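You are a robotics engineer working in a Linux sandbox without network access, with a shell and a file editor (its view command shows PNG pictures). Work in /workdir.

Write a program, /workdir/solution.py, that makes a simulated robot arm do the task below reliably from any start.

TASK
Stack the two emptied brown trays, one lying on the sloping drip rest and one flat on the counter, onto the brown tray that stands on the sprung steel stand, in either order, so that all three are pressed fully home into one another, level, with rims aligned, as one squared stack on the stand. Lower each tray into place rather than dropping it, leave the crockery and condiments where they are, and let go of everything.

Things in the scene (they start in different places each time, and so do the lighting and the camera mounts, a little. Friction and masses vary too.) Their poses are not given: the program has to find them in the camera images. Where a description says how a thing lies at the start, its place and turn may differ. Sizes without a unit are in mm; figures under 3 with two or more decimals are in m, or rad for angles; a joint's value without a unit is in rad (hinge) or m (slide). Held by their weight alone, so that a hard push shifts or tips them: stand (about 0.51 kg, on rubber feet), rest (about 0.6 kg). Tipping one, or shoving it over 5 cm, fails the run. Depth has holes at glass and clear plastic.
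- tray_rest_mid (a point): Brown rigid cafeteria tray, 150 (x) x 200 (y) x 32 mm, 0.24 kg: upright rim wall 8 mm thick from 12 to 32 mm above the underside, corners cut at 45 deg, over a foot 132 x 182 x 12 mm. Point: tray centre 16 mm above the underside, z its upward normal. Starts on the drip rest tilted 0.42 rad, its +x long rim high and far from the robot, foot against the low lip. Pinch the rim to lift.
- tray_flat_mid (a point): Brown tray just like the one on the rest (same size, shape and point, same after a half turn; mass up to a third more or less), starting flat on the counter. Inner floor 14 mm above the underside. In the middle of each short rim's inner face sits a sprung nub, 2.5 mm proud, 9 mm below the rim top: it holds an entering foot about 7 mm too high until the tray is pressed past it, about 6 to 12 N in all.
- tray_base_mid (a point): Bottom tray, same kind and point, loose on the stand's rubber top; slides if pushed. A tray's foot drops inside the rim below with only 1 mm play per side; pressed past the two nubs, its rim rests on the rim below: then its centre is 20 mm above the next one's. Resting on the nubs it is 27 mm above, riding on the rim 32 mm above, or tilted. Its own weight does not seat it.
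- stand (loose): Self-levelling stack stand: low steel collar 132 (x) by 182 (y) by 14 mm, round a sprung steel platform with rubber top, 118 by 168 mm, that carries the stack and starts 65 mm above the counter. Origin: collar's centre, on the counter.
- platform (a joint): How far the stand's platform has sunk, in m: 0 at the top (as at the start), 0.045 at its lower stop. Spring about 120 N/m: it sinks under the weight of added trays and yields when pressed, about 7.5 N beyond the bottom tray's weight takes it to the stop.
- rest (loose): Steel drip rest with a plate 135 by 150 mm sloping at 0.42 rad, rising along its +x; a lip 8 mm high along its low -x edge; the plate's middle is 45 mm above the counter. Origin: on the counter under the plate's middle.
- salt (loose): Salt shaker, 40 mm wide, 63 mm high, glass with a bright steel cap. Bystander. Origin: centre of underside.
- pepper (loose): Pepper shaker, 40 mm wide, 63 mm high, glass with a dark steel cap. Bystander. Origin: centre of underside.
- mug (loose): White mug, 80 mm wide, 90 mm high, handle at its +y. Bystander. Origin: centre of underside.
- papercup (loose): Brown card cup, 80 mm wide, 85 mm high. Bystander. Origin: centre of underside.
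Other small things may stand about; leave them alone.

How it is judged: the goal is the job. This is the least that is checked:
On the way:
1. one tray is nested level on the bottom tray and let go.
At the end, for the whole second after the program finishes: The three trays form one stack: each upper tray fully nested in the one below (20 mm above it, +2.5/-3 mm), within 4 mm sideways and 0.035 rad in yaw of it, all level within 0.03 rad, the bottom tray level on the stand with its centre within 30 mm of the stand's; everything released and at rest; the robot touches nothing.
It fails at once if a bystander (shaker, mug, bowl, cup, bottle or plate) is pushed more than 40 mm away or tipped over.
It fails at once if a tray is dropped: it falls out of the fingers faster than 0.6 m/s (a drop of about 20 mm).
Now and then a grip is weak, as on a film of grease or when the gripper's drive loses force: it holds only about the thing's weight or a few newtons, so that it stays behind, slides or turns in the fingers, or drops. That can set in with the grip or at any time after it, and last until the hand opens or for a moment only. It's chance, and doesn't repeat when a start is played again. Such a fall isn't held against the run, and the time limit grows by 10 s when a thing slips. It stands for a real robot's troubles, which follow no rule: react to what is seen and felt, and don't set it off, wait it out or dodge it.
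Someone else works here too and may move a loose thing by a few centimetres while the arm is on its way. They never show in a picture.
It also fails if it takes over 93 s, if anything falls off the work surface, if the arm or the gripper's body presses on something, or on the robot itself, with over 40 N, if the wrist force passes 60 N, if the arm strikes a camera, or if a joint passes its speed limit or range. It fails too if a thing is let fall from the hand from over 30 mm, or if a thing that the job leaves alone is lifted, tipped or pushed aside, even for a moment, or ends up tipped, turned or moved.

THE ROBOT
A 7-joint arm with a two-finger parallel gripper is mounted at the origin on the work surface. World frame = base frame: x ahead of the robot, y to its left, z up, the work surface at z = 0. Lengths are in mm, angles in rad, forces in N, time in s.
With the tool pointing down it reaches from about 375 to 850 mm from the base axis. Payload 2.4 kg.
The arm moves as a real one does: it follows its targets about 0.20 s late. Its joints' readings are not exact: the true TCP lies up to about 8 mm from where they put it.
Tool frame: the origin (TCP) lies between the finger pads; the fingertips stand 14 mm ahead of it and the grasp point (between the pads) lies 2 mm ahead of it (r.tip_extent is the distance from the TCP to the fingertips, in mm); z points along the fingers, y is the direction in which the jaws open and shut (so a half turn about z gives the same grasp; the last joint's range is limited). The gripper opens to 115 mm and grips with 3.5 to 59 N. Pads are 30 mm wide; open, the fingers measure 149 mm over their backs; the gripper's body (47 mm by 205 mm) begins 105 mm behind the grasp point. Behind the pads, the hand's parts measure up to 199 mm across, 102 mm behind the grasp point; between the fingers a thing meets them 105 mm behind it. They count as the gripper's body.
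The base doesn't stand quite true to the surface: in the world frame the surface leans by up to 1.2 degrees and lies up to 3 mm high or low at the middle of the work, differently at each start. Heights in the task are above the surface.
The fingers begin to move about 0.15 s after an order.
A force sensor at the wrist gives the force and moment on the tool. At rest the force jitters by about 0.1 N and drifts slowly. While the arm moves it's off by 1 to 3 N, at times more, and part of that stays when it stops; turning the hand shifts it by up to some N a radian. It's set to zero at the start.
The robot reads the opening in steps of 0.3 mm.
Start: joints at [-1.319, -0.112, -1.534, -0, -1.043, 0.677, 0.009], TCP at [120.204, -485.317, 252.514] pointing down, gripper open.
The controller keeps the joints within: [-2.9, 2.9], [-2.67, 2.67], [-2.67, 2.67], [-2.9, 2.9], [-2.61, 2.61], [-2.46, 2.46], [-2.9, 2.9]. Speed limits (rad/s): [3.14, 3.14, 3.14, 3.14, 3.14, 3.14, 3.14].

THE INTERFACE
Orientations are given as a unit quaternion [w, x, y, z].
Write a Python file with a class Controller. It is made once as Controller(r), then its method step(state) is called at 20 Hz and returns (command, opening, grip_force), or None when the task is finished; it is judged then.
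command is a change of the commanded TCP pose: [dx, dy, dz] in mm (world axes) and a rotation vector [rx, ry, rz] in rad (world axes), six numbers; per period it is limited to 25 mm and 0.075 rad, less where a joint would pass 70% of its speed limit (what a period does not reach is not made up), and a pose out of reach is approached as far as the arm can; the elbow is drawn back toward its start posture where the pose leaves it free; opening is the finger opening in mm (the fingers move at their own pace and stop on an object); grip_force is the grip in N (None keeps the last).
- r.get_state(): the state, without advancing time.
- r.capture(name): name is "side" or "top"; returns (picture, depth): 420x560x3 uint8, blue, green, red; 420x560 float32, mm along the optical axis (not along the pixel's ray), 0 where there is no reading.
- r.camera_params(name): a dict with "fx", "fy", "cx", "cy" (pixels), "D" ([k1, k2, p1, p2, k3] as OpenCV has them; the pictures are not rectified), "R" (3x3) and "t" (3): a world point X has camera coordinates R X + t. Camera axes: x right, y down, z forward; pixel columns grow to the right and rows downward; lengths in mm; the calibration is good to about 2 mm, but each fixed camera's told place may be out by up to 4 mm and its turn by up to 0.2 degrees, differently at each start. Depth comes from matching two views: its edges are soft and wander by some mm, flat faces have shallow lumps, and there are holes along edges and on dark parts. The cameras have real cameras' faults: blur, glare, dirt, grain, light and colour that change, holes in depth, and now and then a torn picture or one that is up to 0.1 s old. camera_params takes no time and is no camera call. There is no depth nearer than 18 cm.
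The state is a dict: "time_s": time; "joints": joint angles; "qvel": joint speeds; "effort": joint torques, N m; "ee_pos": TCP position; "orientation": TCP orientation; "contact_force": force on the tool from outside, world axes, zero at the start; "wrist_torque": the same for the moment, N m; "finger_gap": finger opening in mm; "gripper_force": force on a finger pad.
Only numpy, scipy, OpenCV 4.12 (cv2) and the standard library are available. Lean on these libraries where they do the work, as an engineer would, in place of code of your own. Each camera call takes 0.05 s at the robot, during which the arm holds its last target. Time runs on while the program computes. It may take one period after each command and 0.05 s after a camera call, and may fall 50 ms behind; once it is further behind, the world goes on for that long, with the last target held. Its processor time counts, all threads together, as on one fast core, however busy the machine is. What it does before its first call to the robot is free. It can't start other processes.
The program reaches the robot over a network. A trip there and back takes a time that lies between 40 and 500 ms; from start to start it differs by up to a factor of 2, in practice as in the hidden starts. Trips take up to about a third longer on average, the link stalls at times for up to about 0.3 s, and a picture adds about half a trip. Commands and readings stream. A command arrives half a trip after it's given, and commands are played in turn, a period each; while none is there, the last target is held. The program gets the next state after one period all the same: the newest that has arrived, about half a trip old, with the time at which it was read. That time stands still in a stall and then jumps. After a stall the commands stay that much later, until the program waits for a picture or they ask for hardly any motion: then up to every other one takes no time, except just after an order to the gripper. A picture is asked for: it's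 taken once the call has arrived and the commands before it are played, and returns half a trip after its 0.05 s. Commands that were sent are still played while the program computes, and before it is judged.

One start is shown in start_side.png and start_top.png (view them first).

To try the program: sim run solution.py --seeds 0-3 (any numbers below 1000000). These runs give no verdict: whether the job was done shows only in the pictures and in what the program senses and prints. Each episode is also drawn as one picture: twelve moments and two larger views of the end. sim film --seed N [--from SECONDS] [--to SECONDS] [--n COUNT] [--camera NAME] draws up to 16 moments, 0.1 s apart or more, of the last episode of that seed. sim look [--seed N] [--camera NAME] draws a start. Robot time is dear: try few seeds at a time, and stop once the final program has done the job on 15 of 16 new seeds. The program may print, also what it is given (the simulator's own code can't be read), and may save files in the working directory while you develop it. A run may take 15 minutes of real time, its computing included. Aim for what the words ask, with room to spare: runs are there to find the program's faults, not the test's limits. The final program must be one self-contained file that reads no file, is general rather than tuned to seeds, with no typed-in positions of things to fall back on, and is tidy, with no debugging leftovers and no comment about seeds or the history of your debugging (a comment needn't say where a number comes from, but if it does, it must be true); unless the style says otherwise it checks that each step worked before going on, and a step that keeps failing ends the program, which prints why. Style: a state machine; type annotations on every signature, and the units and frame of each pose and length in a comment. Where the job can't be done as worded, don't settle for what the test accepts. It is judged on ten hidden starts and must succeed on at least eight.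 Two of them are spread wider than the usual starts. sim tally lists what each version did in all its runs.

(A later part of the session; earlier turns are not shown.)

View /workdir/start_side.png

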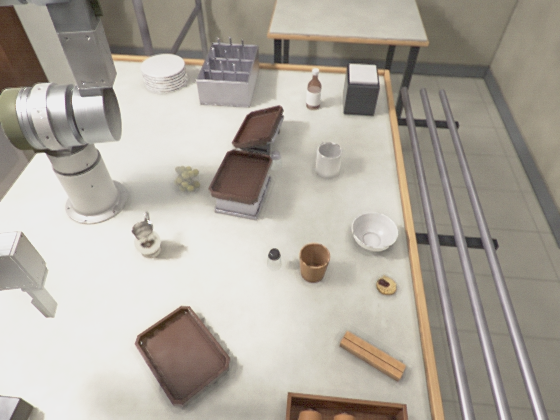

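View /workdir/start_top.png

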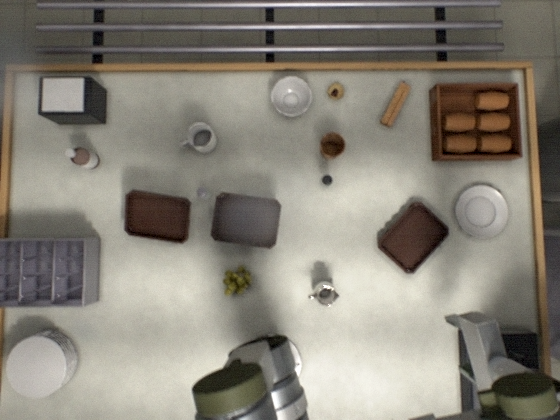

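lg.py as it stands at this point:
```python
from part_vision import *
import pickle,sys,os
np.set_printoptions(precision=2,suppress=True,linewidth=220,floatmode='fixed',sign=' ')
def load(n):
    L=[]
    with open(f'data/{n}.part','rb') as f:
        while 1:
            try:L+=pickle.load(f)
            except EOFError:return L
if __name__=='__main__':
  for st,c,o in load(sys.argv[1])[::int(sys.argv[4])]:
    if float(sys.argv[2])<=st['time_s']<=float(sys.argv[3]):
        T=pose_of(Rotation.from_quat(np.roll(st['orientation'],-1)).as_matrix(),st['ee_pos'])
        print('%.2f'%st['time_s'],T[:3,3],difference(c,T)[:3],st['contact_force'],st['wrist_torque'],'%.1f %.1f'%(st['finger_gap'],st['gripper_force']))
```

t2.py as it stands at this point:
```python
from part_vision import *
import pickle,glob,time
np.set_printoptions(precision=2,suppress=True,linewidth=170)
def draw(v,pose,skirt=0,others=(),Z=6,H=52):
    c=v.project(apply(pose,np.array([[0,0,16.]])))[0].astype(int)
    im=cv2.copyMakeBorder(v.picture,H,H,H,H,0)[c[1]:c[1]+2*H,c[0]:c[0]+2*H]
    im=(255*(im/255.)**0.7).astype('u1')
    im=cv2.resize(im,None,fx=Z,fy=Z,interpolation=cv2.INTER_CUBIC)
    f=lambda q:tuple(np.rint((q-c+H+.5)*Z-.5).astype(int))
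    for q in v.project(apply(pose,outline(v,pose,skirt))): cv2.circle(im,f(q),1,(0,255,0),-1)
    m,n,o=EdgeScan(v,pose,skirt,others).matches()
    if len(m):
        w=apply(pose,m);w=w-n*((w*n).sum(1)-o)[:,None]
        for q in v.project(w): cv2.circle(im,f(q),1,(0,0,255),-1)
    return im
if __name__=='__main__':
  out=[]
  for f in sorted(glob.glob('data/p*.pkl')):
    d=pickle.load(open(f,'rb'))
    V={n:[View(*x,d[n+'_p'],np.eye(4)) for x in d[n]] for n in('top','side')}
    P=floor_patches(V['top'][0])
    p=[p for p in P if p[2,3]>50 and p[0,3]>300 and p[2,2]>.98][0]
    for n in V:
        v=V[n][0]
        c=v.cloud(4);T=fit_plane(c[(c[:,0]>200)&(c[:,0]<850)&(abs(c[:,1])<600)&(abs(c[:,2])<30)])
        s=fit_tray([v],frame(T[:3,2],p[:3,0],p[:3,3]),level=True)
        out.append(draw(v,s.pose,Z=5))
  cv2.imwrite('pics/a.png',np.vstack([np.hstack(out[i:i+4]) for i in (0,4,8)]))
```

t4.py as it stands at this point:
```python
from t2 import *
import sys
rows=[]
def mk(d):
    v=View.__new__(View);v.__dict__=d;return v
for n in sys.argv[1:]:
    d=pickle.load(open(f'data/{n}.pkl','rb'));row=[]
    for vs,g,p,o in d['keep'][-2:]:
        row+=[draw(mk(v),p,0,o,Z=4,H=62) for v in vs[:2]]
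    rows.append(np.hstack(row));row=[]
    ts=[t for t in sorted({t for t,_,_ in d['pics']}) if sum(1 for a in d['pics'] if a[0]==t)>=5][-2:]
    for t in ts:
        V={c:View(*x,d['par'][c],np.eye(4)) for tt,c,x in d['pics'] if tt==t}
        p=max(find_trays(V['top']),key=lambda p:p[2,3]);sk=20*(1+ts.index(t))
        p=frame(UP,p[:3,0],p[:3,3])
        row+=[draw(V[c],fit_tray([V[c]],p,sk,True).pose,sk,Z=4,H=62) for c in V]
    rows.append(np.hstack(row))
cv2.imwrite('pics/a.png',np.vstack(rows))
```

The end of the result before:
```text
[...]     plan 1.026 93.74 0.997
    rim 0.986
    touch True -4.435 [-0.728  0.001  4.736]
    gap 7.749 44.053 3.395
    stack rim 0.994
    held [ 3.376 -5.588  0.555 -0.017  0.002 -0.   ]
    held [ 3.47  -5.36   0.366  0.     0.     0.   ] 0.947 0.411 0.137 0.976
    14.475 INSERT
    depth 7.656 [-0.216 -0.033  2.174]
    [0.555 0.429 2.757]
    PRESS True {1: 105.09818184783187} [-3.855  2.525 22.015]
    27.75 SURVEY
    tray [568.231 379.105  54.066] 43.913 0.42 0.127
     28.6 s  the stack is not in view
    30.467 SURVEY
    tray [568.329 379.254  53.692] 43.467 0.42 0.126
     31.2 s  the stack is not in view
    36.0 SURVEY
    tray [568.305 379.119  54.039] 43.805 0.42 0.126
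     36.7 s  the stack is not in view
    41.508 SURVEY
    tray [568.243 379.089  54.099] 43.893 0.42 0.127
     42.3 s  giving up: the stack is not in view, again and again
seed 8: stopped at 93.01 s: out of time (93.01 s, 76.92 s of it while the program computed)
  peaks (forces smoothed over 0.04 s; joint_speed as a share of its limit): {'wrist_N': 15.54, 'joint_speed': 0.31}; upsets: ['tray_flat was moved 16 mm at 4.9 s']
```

```bash
cd /workdir; ls -t pics | head; ls data | grep -v pic; sim tally | tail -20; for n in data/*.part; do n=$(basename $n .part); echo $n; python3 lg.py $n 0 100 1 | tail -2; done
```

```text
film_16_3.png
film_15_5.png
film_15_4.png
film_15_3.png
film_15_2.png
a.png
film_11_1.png
film_11_0.png
part_1_1.png
part_0_0.png
move.pkl
p0_12695.pkl
p1_12774.pkl
p2_12803.pkl
p3_12811.pkl
p4_18121.pkl
p5_18217.pkl
r15579.k
r15579.part
r22665.k
r22665.part
r28826.k
r28826.part
r46293.k
r46293.part
r57409.part
version 1, probe.py: 6 runs, on seeds 0-5; peak wrist force 1 N, highest fall 0 mm, largest shift of a thing to be left alone 0 mm
version 2, probe2.py: 1 runs, on seeds 0; peak wrist force 2 N, highest fall 0 mm, largest shift of a thing to be left alone 0 mm
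version 3, dev.py: 2 runs, on seeds 0-1; peak wrist force 62 N, highest fall 0 mm, largest shift of a thing to be left alone 0 mm
version 4, dev.py: 2 runs, on seeds 0-1; peak wrist force 32 N, highest fall 0 mm, largest shift of a thing to be left alone 3 mm
version 5, dev.py: 4 runs, on seeds 2-5; peak wrist force 29 N, highest fall 10 mm, largest shift of a thing to be left alone 26 mm
version 6, dev.py: 5 runs, on seeds 3,6-9; peak wrist force 25 N, highest fall 1 mm, largest shift of a thing to be left alone 2 mm
The program as it stands hasn't run.
r15579
67.42 [ 250.64 -349.33  259.60] [ 0.51  0.44 -0.40] [ 0.07 -0.25 -0.69] [ 0.05  0.00  0.01] 35.9 0.0
67.47 [ 250.51 -349.38  259.66] [ 0.39  0.39 -0.34] [-0.15 -0.07 -0.65] [ 0.04  0.02 -0.01] 35.9 0.0
r22665
65.02 [ 315.32  292.75  259.85] [ 0.70 -0.35 -0.15] [-0.98 -0.47 -0.54] [ 0.02  0.03  0.01] 35.9 0.0
65.07 [ 315.11  292.81  259.73] [ 0.48 -0.30 -0.27] [-0.91 -0.56 -0.81] [ 0.02  0.02 -0.01] 35.9 0.0
r28826
41.46 [ 103.24 -399.01  261.65] [  9.07  20.55   1.65] [-1.66 -0.66 -0.75] [-0.01  0.05 -0.04] 35.9 0.0
41.51 [ 100.89 -404.23  260.67] [  6.72  15.33   0.67] [-2.30  0.28 -1.18] [ 0.01  0.07 -0.03] 35.9 0.0
r46293
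60.42 [ 325.42 -295.86  263.42] [10.79 -2.76  3.42] [-2.94 -1.98  0.28] [ 0.01  0.19  0.07] 35.9 0.0
60.46 [ 322.33 -295.10  264.36] [ 7.70 -2.00  4.36] [-2.72 -1.56  0.43] [-0.00  0.14  0.09] 35.9 0.0
r57409
15.58 [ 432.64  335.93   26.36] [-1.78 -1.29 -1.27] [ 2.59  1.64 -0.79] [ 0.00  0.05  0.05] 43.9 0.0
15.64 [ 433.31  336.46   27.53] [-1.11 -0.76 -0.11] [ 2.87  1.56 -0.30] [ 0.02  0.01  0.03] 43.9 0.0
```

```bash
cd /workdir; sim film --seed 4 --from 43.5 --to 48.5 --n 6 --camera side; cat > t4.py <<'E'
from t2 import *
import sys
def pic(n,i):
    a,b=pickle.load(open(f'data/{n}_{i}.pic','rb'));return a,b.astype('f4')/10
def keeps(n):
    d=pickle.load(open(f'data/{n}.k','rb'))
    return d,[([View(*pic(n,i),p,c) for i,p,c in k[0]],)+k[1:] for k in d['keep']]
if __name__=='__main__':
    ims=[]
    d,K=keeps('r22665')
    for vs,g,p,o in K[1:5]:
        ims+=[draw(v,p,*((0,o) if isinstance(o,list) else (o,)),Z=5,H=48) for v in (vs[0],vs[-1])]
    d,K=keeps('r28826')
    i=len(d['pics'])-1;v=View(*pic('r28826',i),d['par']['top'],np.eye(4))
    for p in floor_patches(v):
        s=fit_tray([v],p);print(p[:3,3],s.floor_share,s.edge_share,s.spread,rim_share([v],s.pose))
    ims.append(draw(v,K[0][2],Z=5,H=48))
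    valid = (v.depth > 0).astype(np.float32)
    sm = cv2.GaussianBlur(v.depth, (0, 0), 1.6) / np.maximum(cv2.GaussianBlur(valid, (0, 0), 1.6), 1e-3)
    for x in (np.clip((1350-v.depth)*3,0,255),(cv2.Laplacian(sm,cv2.CV_32F)>.8)*255,valid*255):
        v.picture=cv2.applyColorMap(x.astype('u1'),cv2.COLORMAP_TURBO);ims.append(draw(v,K[0][2],Z=5,H=48))
    cv2.imwrite('pics/a.png',np.vstack([np.hstack(ims[i:i+4]) for i in (0,4,8)]))
    for m in keeps('r15579')[0]['msg']:
        if m[0] in('held','PUSHED','PRESS','stack','depth'):print(*m)
E
python3 t4.py
```

View /workdir/pics/a.png

```text
picture: /workdir/pics/part_2_4.png
[565.98 381.2   52.93] 0.9878542510121457 1.0 0.15519584480703158 1.0
[ 521.13 -303.83   85.77] 0.9959514170040485 0.5625 723.4905555639263 0.9642857142857143
[ 15.51 693.66  74.76] 0.9271255060728745 0.08035714285714286 0.5773834040763222 0.009615384615384616
stack [ 408.68 -285.53   68.53] 65.00370606323911 side [ 7.92 -1.19  2.74] True tilt 0.007691308223653624 excess -4.0
stack [ 408.67 -285.65   69.05] 65.51975365970306 side [-0.28  0.1   0.28] True tilt 0.002549756687047167 excess -1.0
held [  8.84 -10.1    0.04  -0.03  -0.     0.  ]
held [ 8.73 -9.58 -0.14  0.    0.    0.  ] 0.9473684210526315 0.5357142857142857 0.13483650428065835 0.962536023054755
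depth 8.043889796427976 [0.17 0.09 1.74]
Traceback (most recent call last):
  File "/workdir/t4.py", line 24, in <module>
    if m[0] in('held','PUSHED','PRESS','stack','depth'):print(*m)
       ^^^^^^^^^^^^^^^^^^^^^^^^^^^^^^^^^^^^^^^^^^^^^^^^
ValueError: The truth value of an array with more than one element is ambiguous. Use a.any() or a.all()
```

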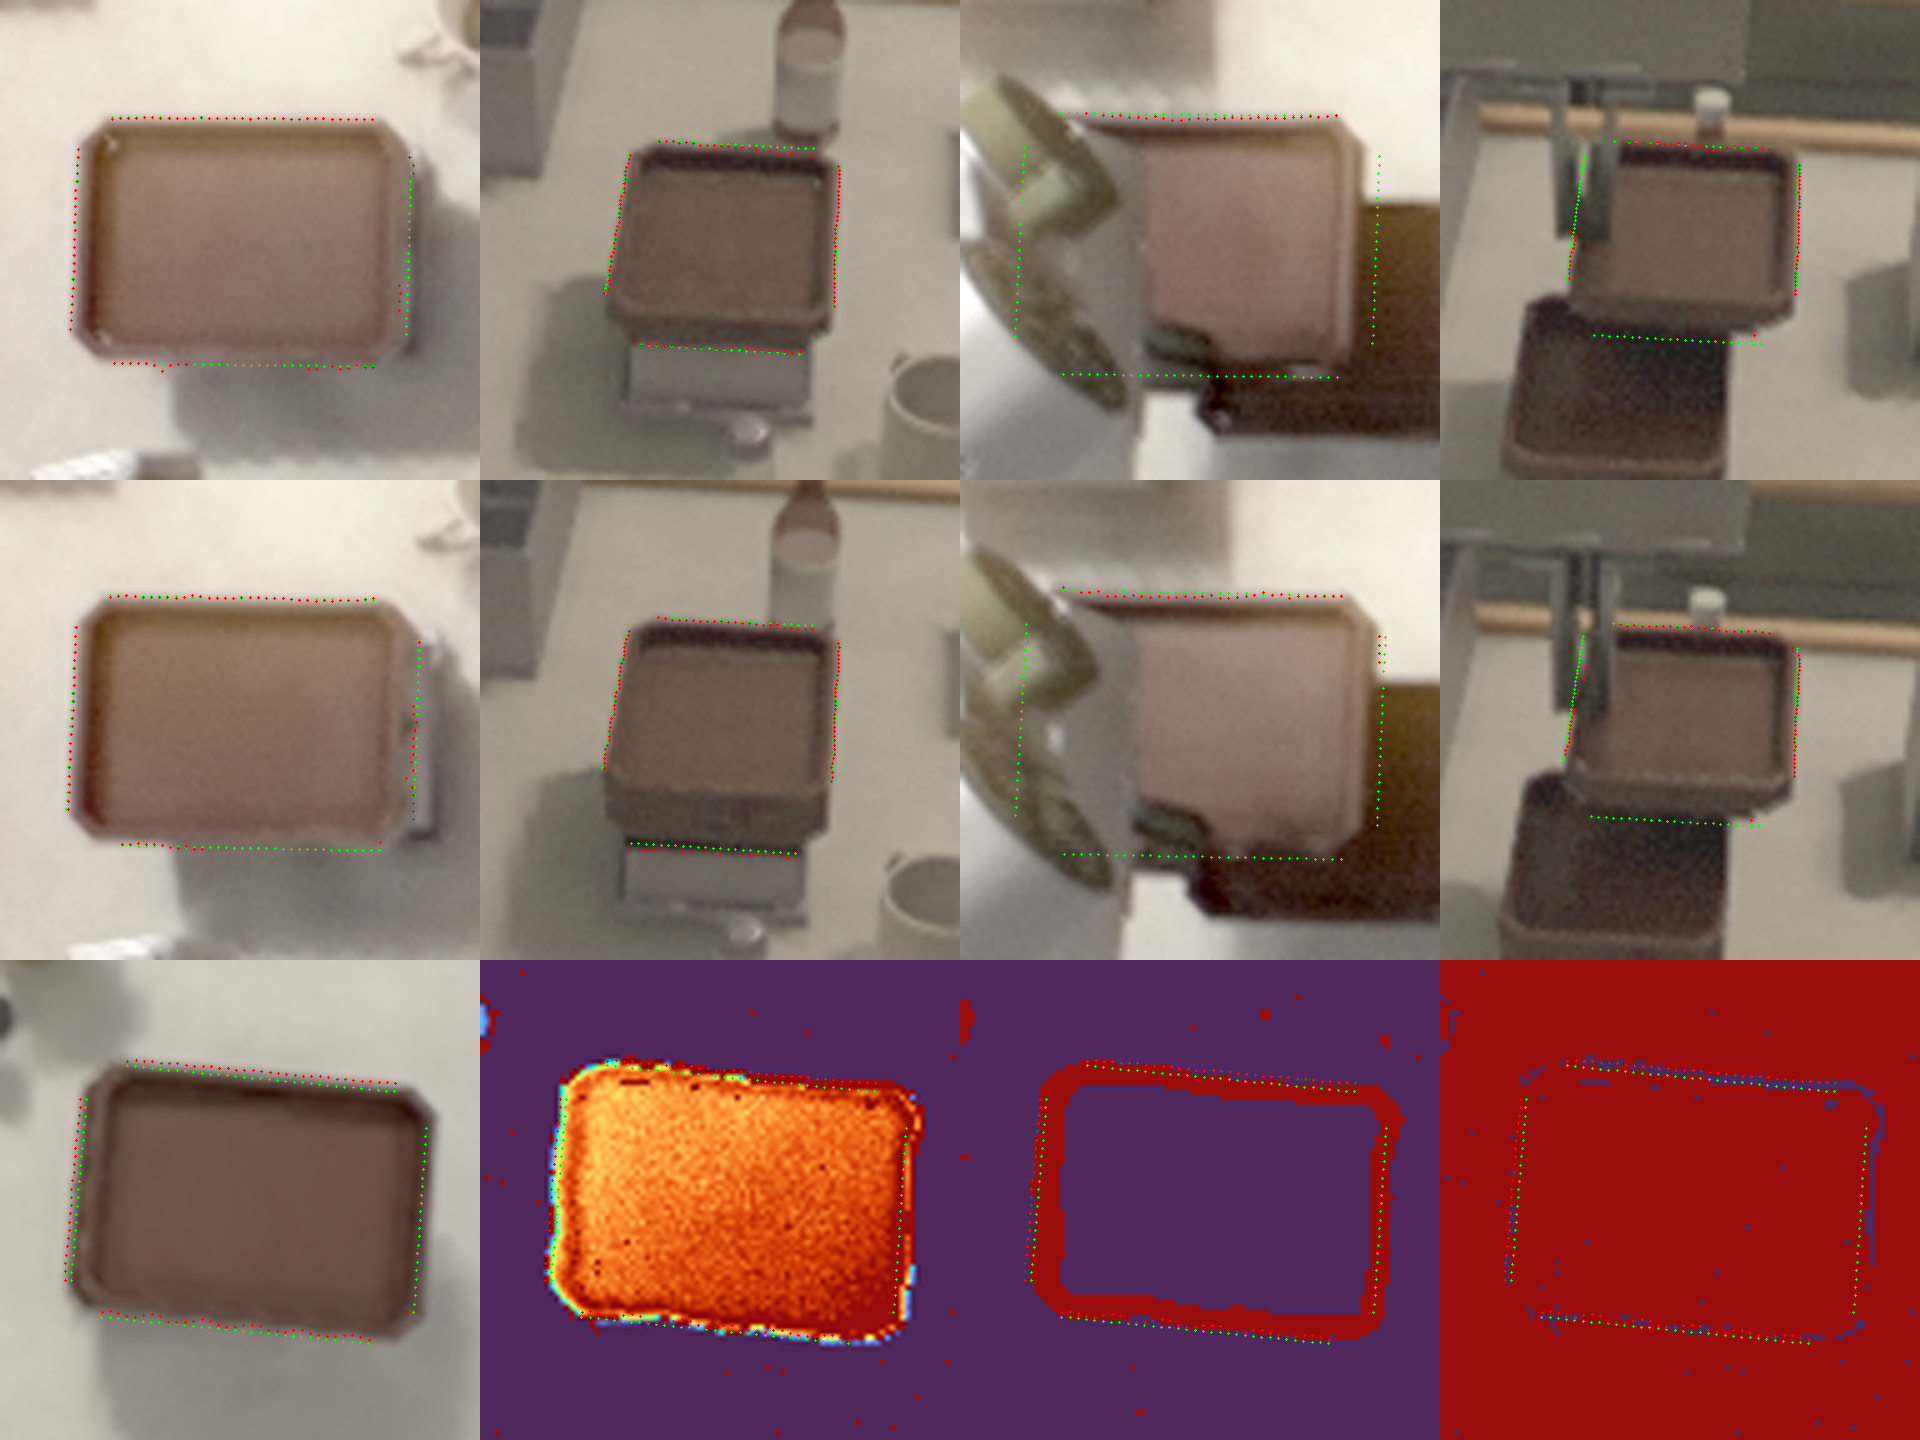

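View /workdir/pics/part_2_4.png

```bash
cd /workdir; cat > t5.py <<'E'
from t4 import *
import glob
for f in sorted(glob.glob('data/r*.k')):
    n=f[5:-2];d,K=keeps(n)
    for vs,g,p,o in K:
        out=[]
        for v in (vs[0],vs[-1]):
            off=np.arange(-12,12.1,1.5);h=crest_heights(v,p,off)
            w=np.fmax(h-22,0);ok=(np.abs(np.fmax.reduce(h,axis=1)-32)<8)
            c=(w*off).sum(1)/(w.sum(1)+1e-6)
            out.append(np.array([np.median(c[k&ok]) if (k&ok).sum()>5 else np.nan for k in (RIM_NORMALS[:,0]>0,RIM_NORMALS[:,0]<0,RIM_NORMALS[:,1]>0,RIM_NORMALS[:,1]<0)]))
        print(n,'held ' if isinstance(o,list) else 'stack',np.sign(p[0,0]),p[:2,3].round(),*out)
for m in keeps('r15579')[0]['msg']: print(*m)
E
python3 t5.py; python3 lg.py r46293 37.5 42 3
```

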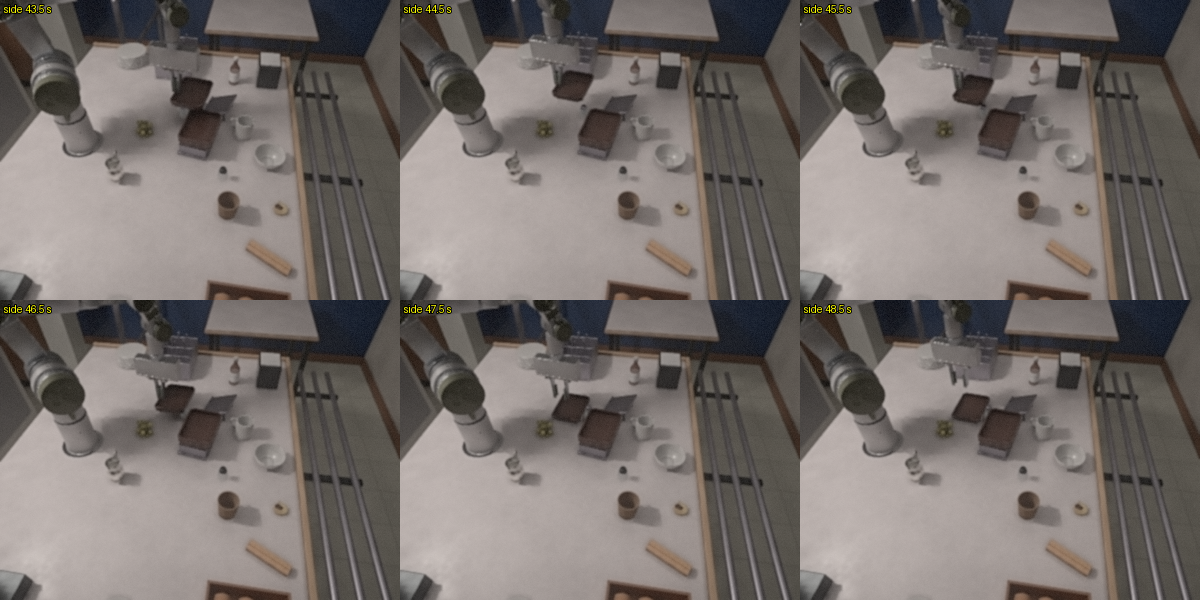

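```text
r15579 stack 1.0 [ 409. -286.] [-0.77 -0.75  0.3  -2.88] [-7.56  6.54 -0.6   0.38]
r15579 stack 1.0 [ 409. -286.] [-2.25 -2.05  2.14 -3.4 ] [ 0.14  0.18 -1.84  1.39]
r15579 held  1.0 [ 448. -214.] [-2.     nan -1.26 -2.61] [-1.32 -0.24 -2.28  0.25]
r15579 stack 1.0 [ 410. -286.] [-1.87 -1.23  0.74 -5.59] [ 0.63  0.25 -1.93  0.34]
r15579 held  1.0 [ 449. -209.] [-1.34 -1.45  0.04 -3.13] [-1.39 -0.97 -1.94  1.85]
r15579 stack 1.0 [ 411. -287.] [-1.9  -0.33  2.84 -4.91] [-0.72  0.18 -1.92  0.07]
r22665 stack 1.0 [557. 366.] [-1.   -2.18 -3.8  -0.23] [-0.05 -5.41 -5.55  3.88]
r22665 stack 1.0 [557. 366.] [-1.35 -2.25 -3.13 -0.99] [-1.59 -3.49 -2.49 -0.34]
r22665 held  1.0 [591. 440.] [-0.73 -1.21   nan -8.01] [-2.18 -0.34  1.96 -5.96]
r22665 stack 1.0 [558. 375.] [-1.25 -3.64 -5.47  1.07] [-2.59 -2.44 -3.99 -0.2 ]
r22665 held  1.0 [592. 442.] [-1.13 -0.8    nan -3.04] [-0.9  -1.12 -0.56 -2.88]
r22665 stack 1.0 [559. 377.] [-1.53 -2.35 -4.34  1.61] [-2.01 -3.48 -2.02 -1.7 ]
r28826 stack -1.0 [ 520. -301.] [-0.5  -3.75 -3.75 -3.75] [ 1.85 -2.55 -0.6  -1.55]
r28826 held  1.0 [ 552. -226.] [-3.31   nan -0.75 -1.17] [ 1.07 -1.18 -3.64 -0.66]
r46293 stack -1.0 [ 521. -337.] [-1.52 -2.25 -0.97 -1.11] [-3.71  0.39 -3.77  2.1 ]
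r46293 held  1.0 [ 555. -266.] [-2.64   nan -0.49 -1.11] [ 0.07 -2.09 -1.91  0.5 ]
r46293 stack -1.0 [ 523. -337.] [-1.52 -3.33 -3.14 -0.51] [-1.41  0.4   1.89 -3.98]
r46293 held  1.0 [ 556. -265.] [-3.52 -2.38 -0.43 -2.42] [-1.06 -0.69 -3.19  1.36]
r46293 stack -1.0 [ 524. -338.] [-0.75 -3.92 -2.93 -0.5 ] [-0.23 -0.98  1.94 -4.31]
0.0 SURVEY
tray [ 536.14 -114.77   -0.09] -0.6791746580366905 0.0 0.41746975410741727
tray [516.94 388.63  42.43] 45.33596701888609 0.4830108133912964 0.27773910474027996
tray [ 408.76 -285.51   69.07] 65.54165712065677 0.0 0.12874292572498733
stack [ 408.68 -285.53   68.53] 65.00370606323911 side [ 7.92 -1.19  2.74] True tilt 0.007691308223653624 excess -4.0
0.8833 REACH
plan 2.3555569063531863 79.69333118602108 0.9921706061260748
rim 0.4322033898305085
6.0417 WITHDRAW
8.4167 SURVEY
tray [ 516.97 -125.39    0.23] -0.7264730792969204 0.0 0.4143929719577329
tray [516.14 388.26  41.42] 44.20690185953597 0.41999999999999976 0.281828101093381
tray [ 408.84 -285.57   68.8 ] 65.274452396042 0.0 0.12885191538449206
stack [ 408.67 -285.65   69.05] 65.51975365970306 side [-0.28  0.1   0.28] True tilt 0.002549756687047167 excess -1.0
9.3167 REACH
plan 1.7307022434053236 76.11711075440763 0.9920185102411144
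rim 0.9894736842105263
12.775 GRASP
touch True -2.2488878327078963 [-0.21  0.47  4.28]
gap 7.749 44.019301366992295 3.5529517925585736
17.3 LIFT
17.9917 CARRY
stack rim 0.9899497487437185
held [  8.84 -10.1    0.04  -0.03  -0.     0.  ]
held [ 8.73 -9.58 -0.14  0.    0.    0.  ] 0.9473684210526315 0.5357142857142857 0.13483650428065835 0.962536023054755
23.7333 INSERT
25.1583 dip
depth 8.043889796427976 [0.17 0.09 1.74]
27.7083 level [-0.62 -2.    0.64]
[-0.16  2.72  1.74]
30.1083 open
30.7083 PRESS
PRESS True {1: 101.30375429256672, 2: 121.06614124796039} [-1.68  3.48 23.55]
36.0083 WITHDRAW
37.4083 SURVEY
tray [516.92 388.44  42.5 ] 45.47717967611072 0.4734575500085936 0.2839015692992243
tray [ 409.46 -284.4    85.92] 82.24651834937417 0.0 0.11991832466680122
stack [ 409.53 -285.77   86.03] 82.34930217355974 side [0.15 0.21 0.05] True tilt 0.009802051084315746 excess -2.0
PUSHED [ 0.6  -0.32 16.98 -0.    0.   -0.  ]
38.25 REACH
plan 1.7900182932112008 115.10621299678117 0.9924237022909372
rim 0.9418604651162791
43.4583 GRASP
touch True -2.050615438508318 [-2.81 -0.87  3.48]
gap 7.749 54.821541164440305 3.681921893988573
47.6083 LIFT
48.3083 CARRY
stack rim 0.9758454106280193
held [ 9.53 -4.13  0.09 -0.05 -0.03  0.  ]
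held [ 9.53 -4.13  0.09 -0.05 -0.03  0.  ] 0.9433198380566802 0.5625 0.13212134047081273 0.9510086455331412
53.6167 INSERT
54.9167 dip
depth 11.670955672841004 [-0.39  0.    0.71]
57.8667 level [-2.74  3.48  0.71]
[-0.07  0.55  0.71]
60.2167 open
60.8167 PRESS
PRESS True {1: 101.30375429256672, 2: 121.06614124796039} [-2.48  3.21 23.69]
65.5167 WITHDRAW
66.8667 SURVEY
tray [ 411.15 -287.22   99.68] 96.27249333202502 0.0 0.11154477355895553
stack [ 410.9  -287.44   99.36] 95.94746891909683 side [-0.48  1.05 -0.39] True tilt 0.007170298267192406 excess 0.0
PUSHED [ 0.97 -1.91 13.33  0.    0.   -0.01]
37.64 [ 417.32  480.71   43.25] [-0.10 -0.02  2.71] [-2.04 -1.95 -0.02] [-0.07  0.05  0.11] 43.9 0.0
37.79 [ 417.21  480.60   41.67] [-0.18 -0.13  2.63] [-1.73 -2.31 -0.25] [-0.09  0.04  0.10] 43.9 0.0
37.94 [ 417.19  480.59   40.17] [-0.19 -0.14  2.62] [-1.87 -2.34 -0.05] [-0.08  0.05  0.11] 43.9 0.0
38.09 [ 417.17  480.58   38.67] [-0.19 -0.14  2.62] [-1.73 -2.13  0.10] [-0.07  0.04  0.11] 43.9 0.0
38.24 [ 417.15  480.58   37.18] [-0.18 -0.15  2.63] [-1.74 -1.98  0.03] [-0.08  0.03  0.10] 43.9 0.0
38.39 [ 417.13  480.58   35.67] [-0.19 -0.15  2.63] [-1.72 -2.42  0.11] [-0.05  0.07  0.08] 43.9 0.0
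38.54 [ 417.11  480.58   34.18] [-0.18 -0.15  2.63] [-2.04 -1.83  0.24] [-0.05  0.04  0.11] 43.9 0.0
38.69 [ 417.10  480.57   32.68] [-0.18 -0.15  2.63] [-1.84 -2.18  0.32] [-0.07  0.05  0.10] 43.9 0.0
38.84 [ 417.08  480.57   31.18] [-0.17 -0.15  2.63] [-1.74 -2.04  0.30] [-0.07  0.05  0.11] 43.9 0.0
38.99 [ 417.10  480.59   30.82] [-0.26 -0.14 -5.53] [-3.23 -2.83  7.38] [-0.43  0.19  0.04] 43.9 3.6
39.14 [ 417.10  480.59   30.82] [-0.26 -0.14 -5.53] [-3.23 -3.02  6.58] [-0.42  0.17  0.04] 43.9 3.2
39.29 [ 417.10  480.59   30.82] [-0.26 -0.14 -5.53] [-3.21 -3.14  6.77] [-0.43  0.19  0.06] 43.9 3.2
39.44 [ 417.10  480.58   30.83] [-0.26 -0.14 -5.52] [-3.09 -2.74  6.57] [-0.35  0.13  0.07] 43.9 3.1
39.59 [ 417.09  480.58   30.83] [-0.27 -0.15 -5.53] [-3.19 -2.71  6.43] [-0.34  0.09  0.06] 43.9 3.1
39.73 [ 417.09  480.58   30.83] [-0.27 -0.15 -5.52] [-3.03 -2.70  6.41] [-0.31  0.09  0.07] 43.9 3.1
39.89 [ 417.09  480.58   30.83] [-0.27 -0.15 -5.53] [-2.89 -2.66  6.22] [-0.29  0.08  0.09] 43.9 3.0
40.04 [ 417.09  480.58   30.83] [-0.27 -0.15 -5.52] [-2.77 -2.54  6.21] [-0.29  0.07  0.10] 43.9 3.0
40.19 [ 417.08  480.57   30.83] [-0.24 -0.15 -2.53] [-2.86 -2.47  6.21] [-0.26  0.06  0.07] 43.9 3.0
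40.34 [ 417.08  480.57   30.83] [-0.24 -0.15 -2.53] [-2.84 -2.39  6.01] [-0.27  0.06  0.08] 43.9 3.0
40.49 [ 418.17  480.53   30.81] [ 0.85 -0.20 -2.54] [ 0.69 -2.98  4.81] [-0.26 -0.55  0.12] 35.3 2.2
40.64 [ 416.35  481.08   30.86] [-0.97  0.35 -2.49] [-4.45 -0.88  6.83] [-0.11  0.17  0.09] 17.5 16.9
40.75 [ 416.75  480.81   30.84] [-0.57  0.08 -2.51] [-2.53 -1.85  5.65] [-0.14  0.21  0.03] 7.7 77.4
40.93 [ 416.75  480.80   30.84] [-0.58  0.08 -2.80] [-2.13 -1.94  5.98] [-0.16  0.13  0.06] 7.7 77.3
41.09 [ 416.75  480.81   30.84] [-0.66  0.08 -9.51] [-2.35 -2.11  5.74] [-0.15  0.16  0.03] 7.7 77.4
41.24 [ 416.75  480.80   30.84] [ -0.77   0.08 -20.01] [-1.92 -1.38  5.13] [-0.01  0.05  0.04] 7.7 77.2
41.38 [ 414.32  478.05   33.00] [ -3.21  -2.68 -28.10] [-1.98 -2.30 -3.99] [-0.08  0.30  0.09] 7.7 63.8
41.54 [ 416.18  480.18   46.76] [ -1.36  -0.55 -18.55] [-1.13 -1.80 -3.06] [ 0.04  0.17  0.12] 7.7 64.0
41.69 [ 417.05  481.30   58.80] [-0.49  0.57 -7.62] [-1.72 -2.04 -2.25] [-0.01  0.25  0.07] 7.7 64.1
41.84 [ 416.98  481.28   63.68] [ -0.56   0.55 -13.99] [-1.60 -1.58 -2.73] [ 0.01  0.24  0.09] 7.7 64.0
41.99 [ 416.02  480.17   65.76] [ -1.52  -0.55 -33.34] [-2.12 -2.35 -4.21] [-0.01  0.26  0.08] 7.7 63.9
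```

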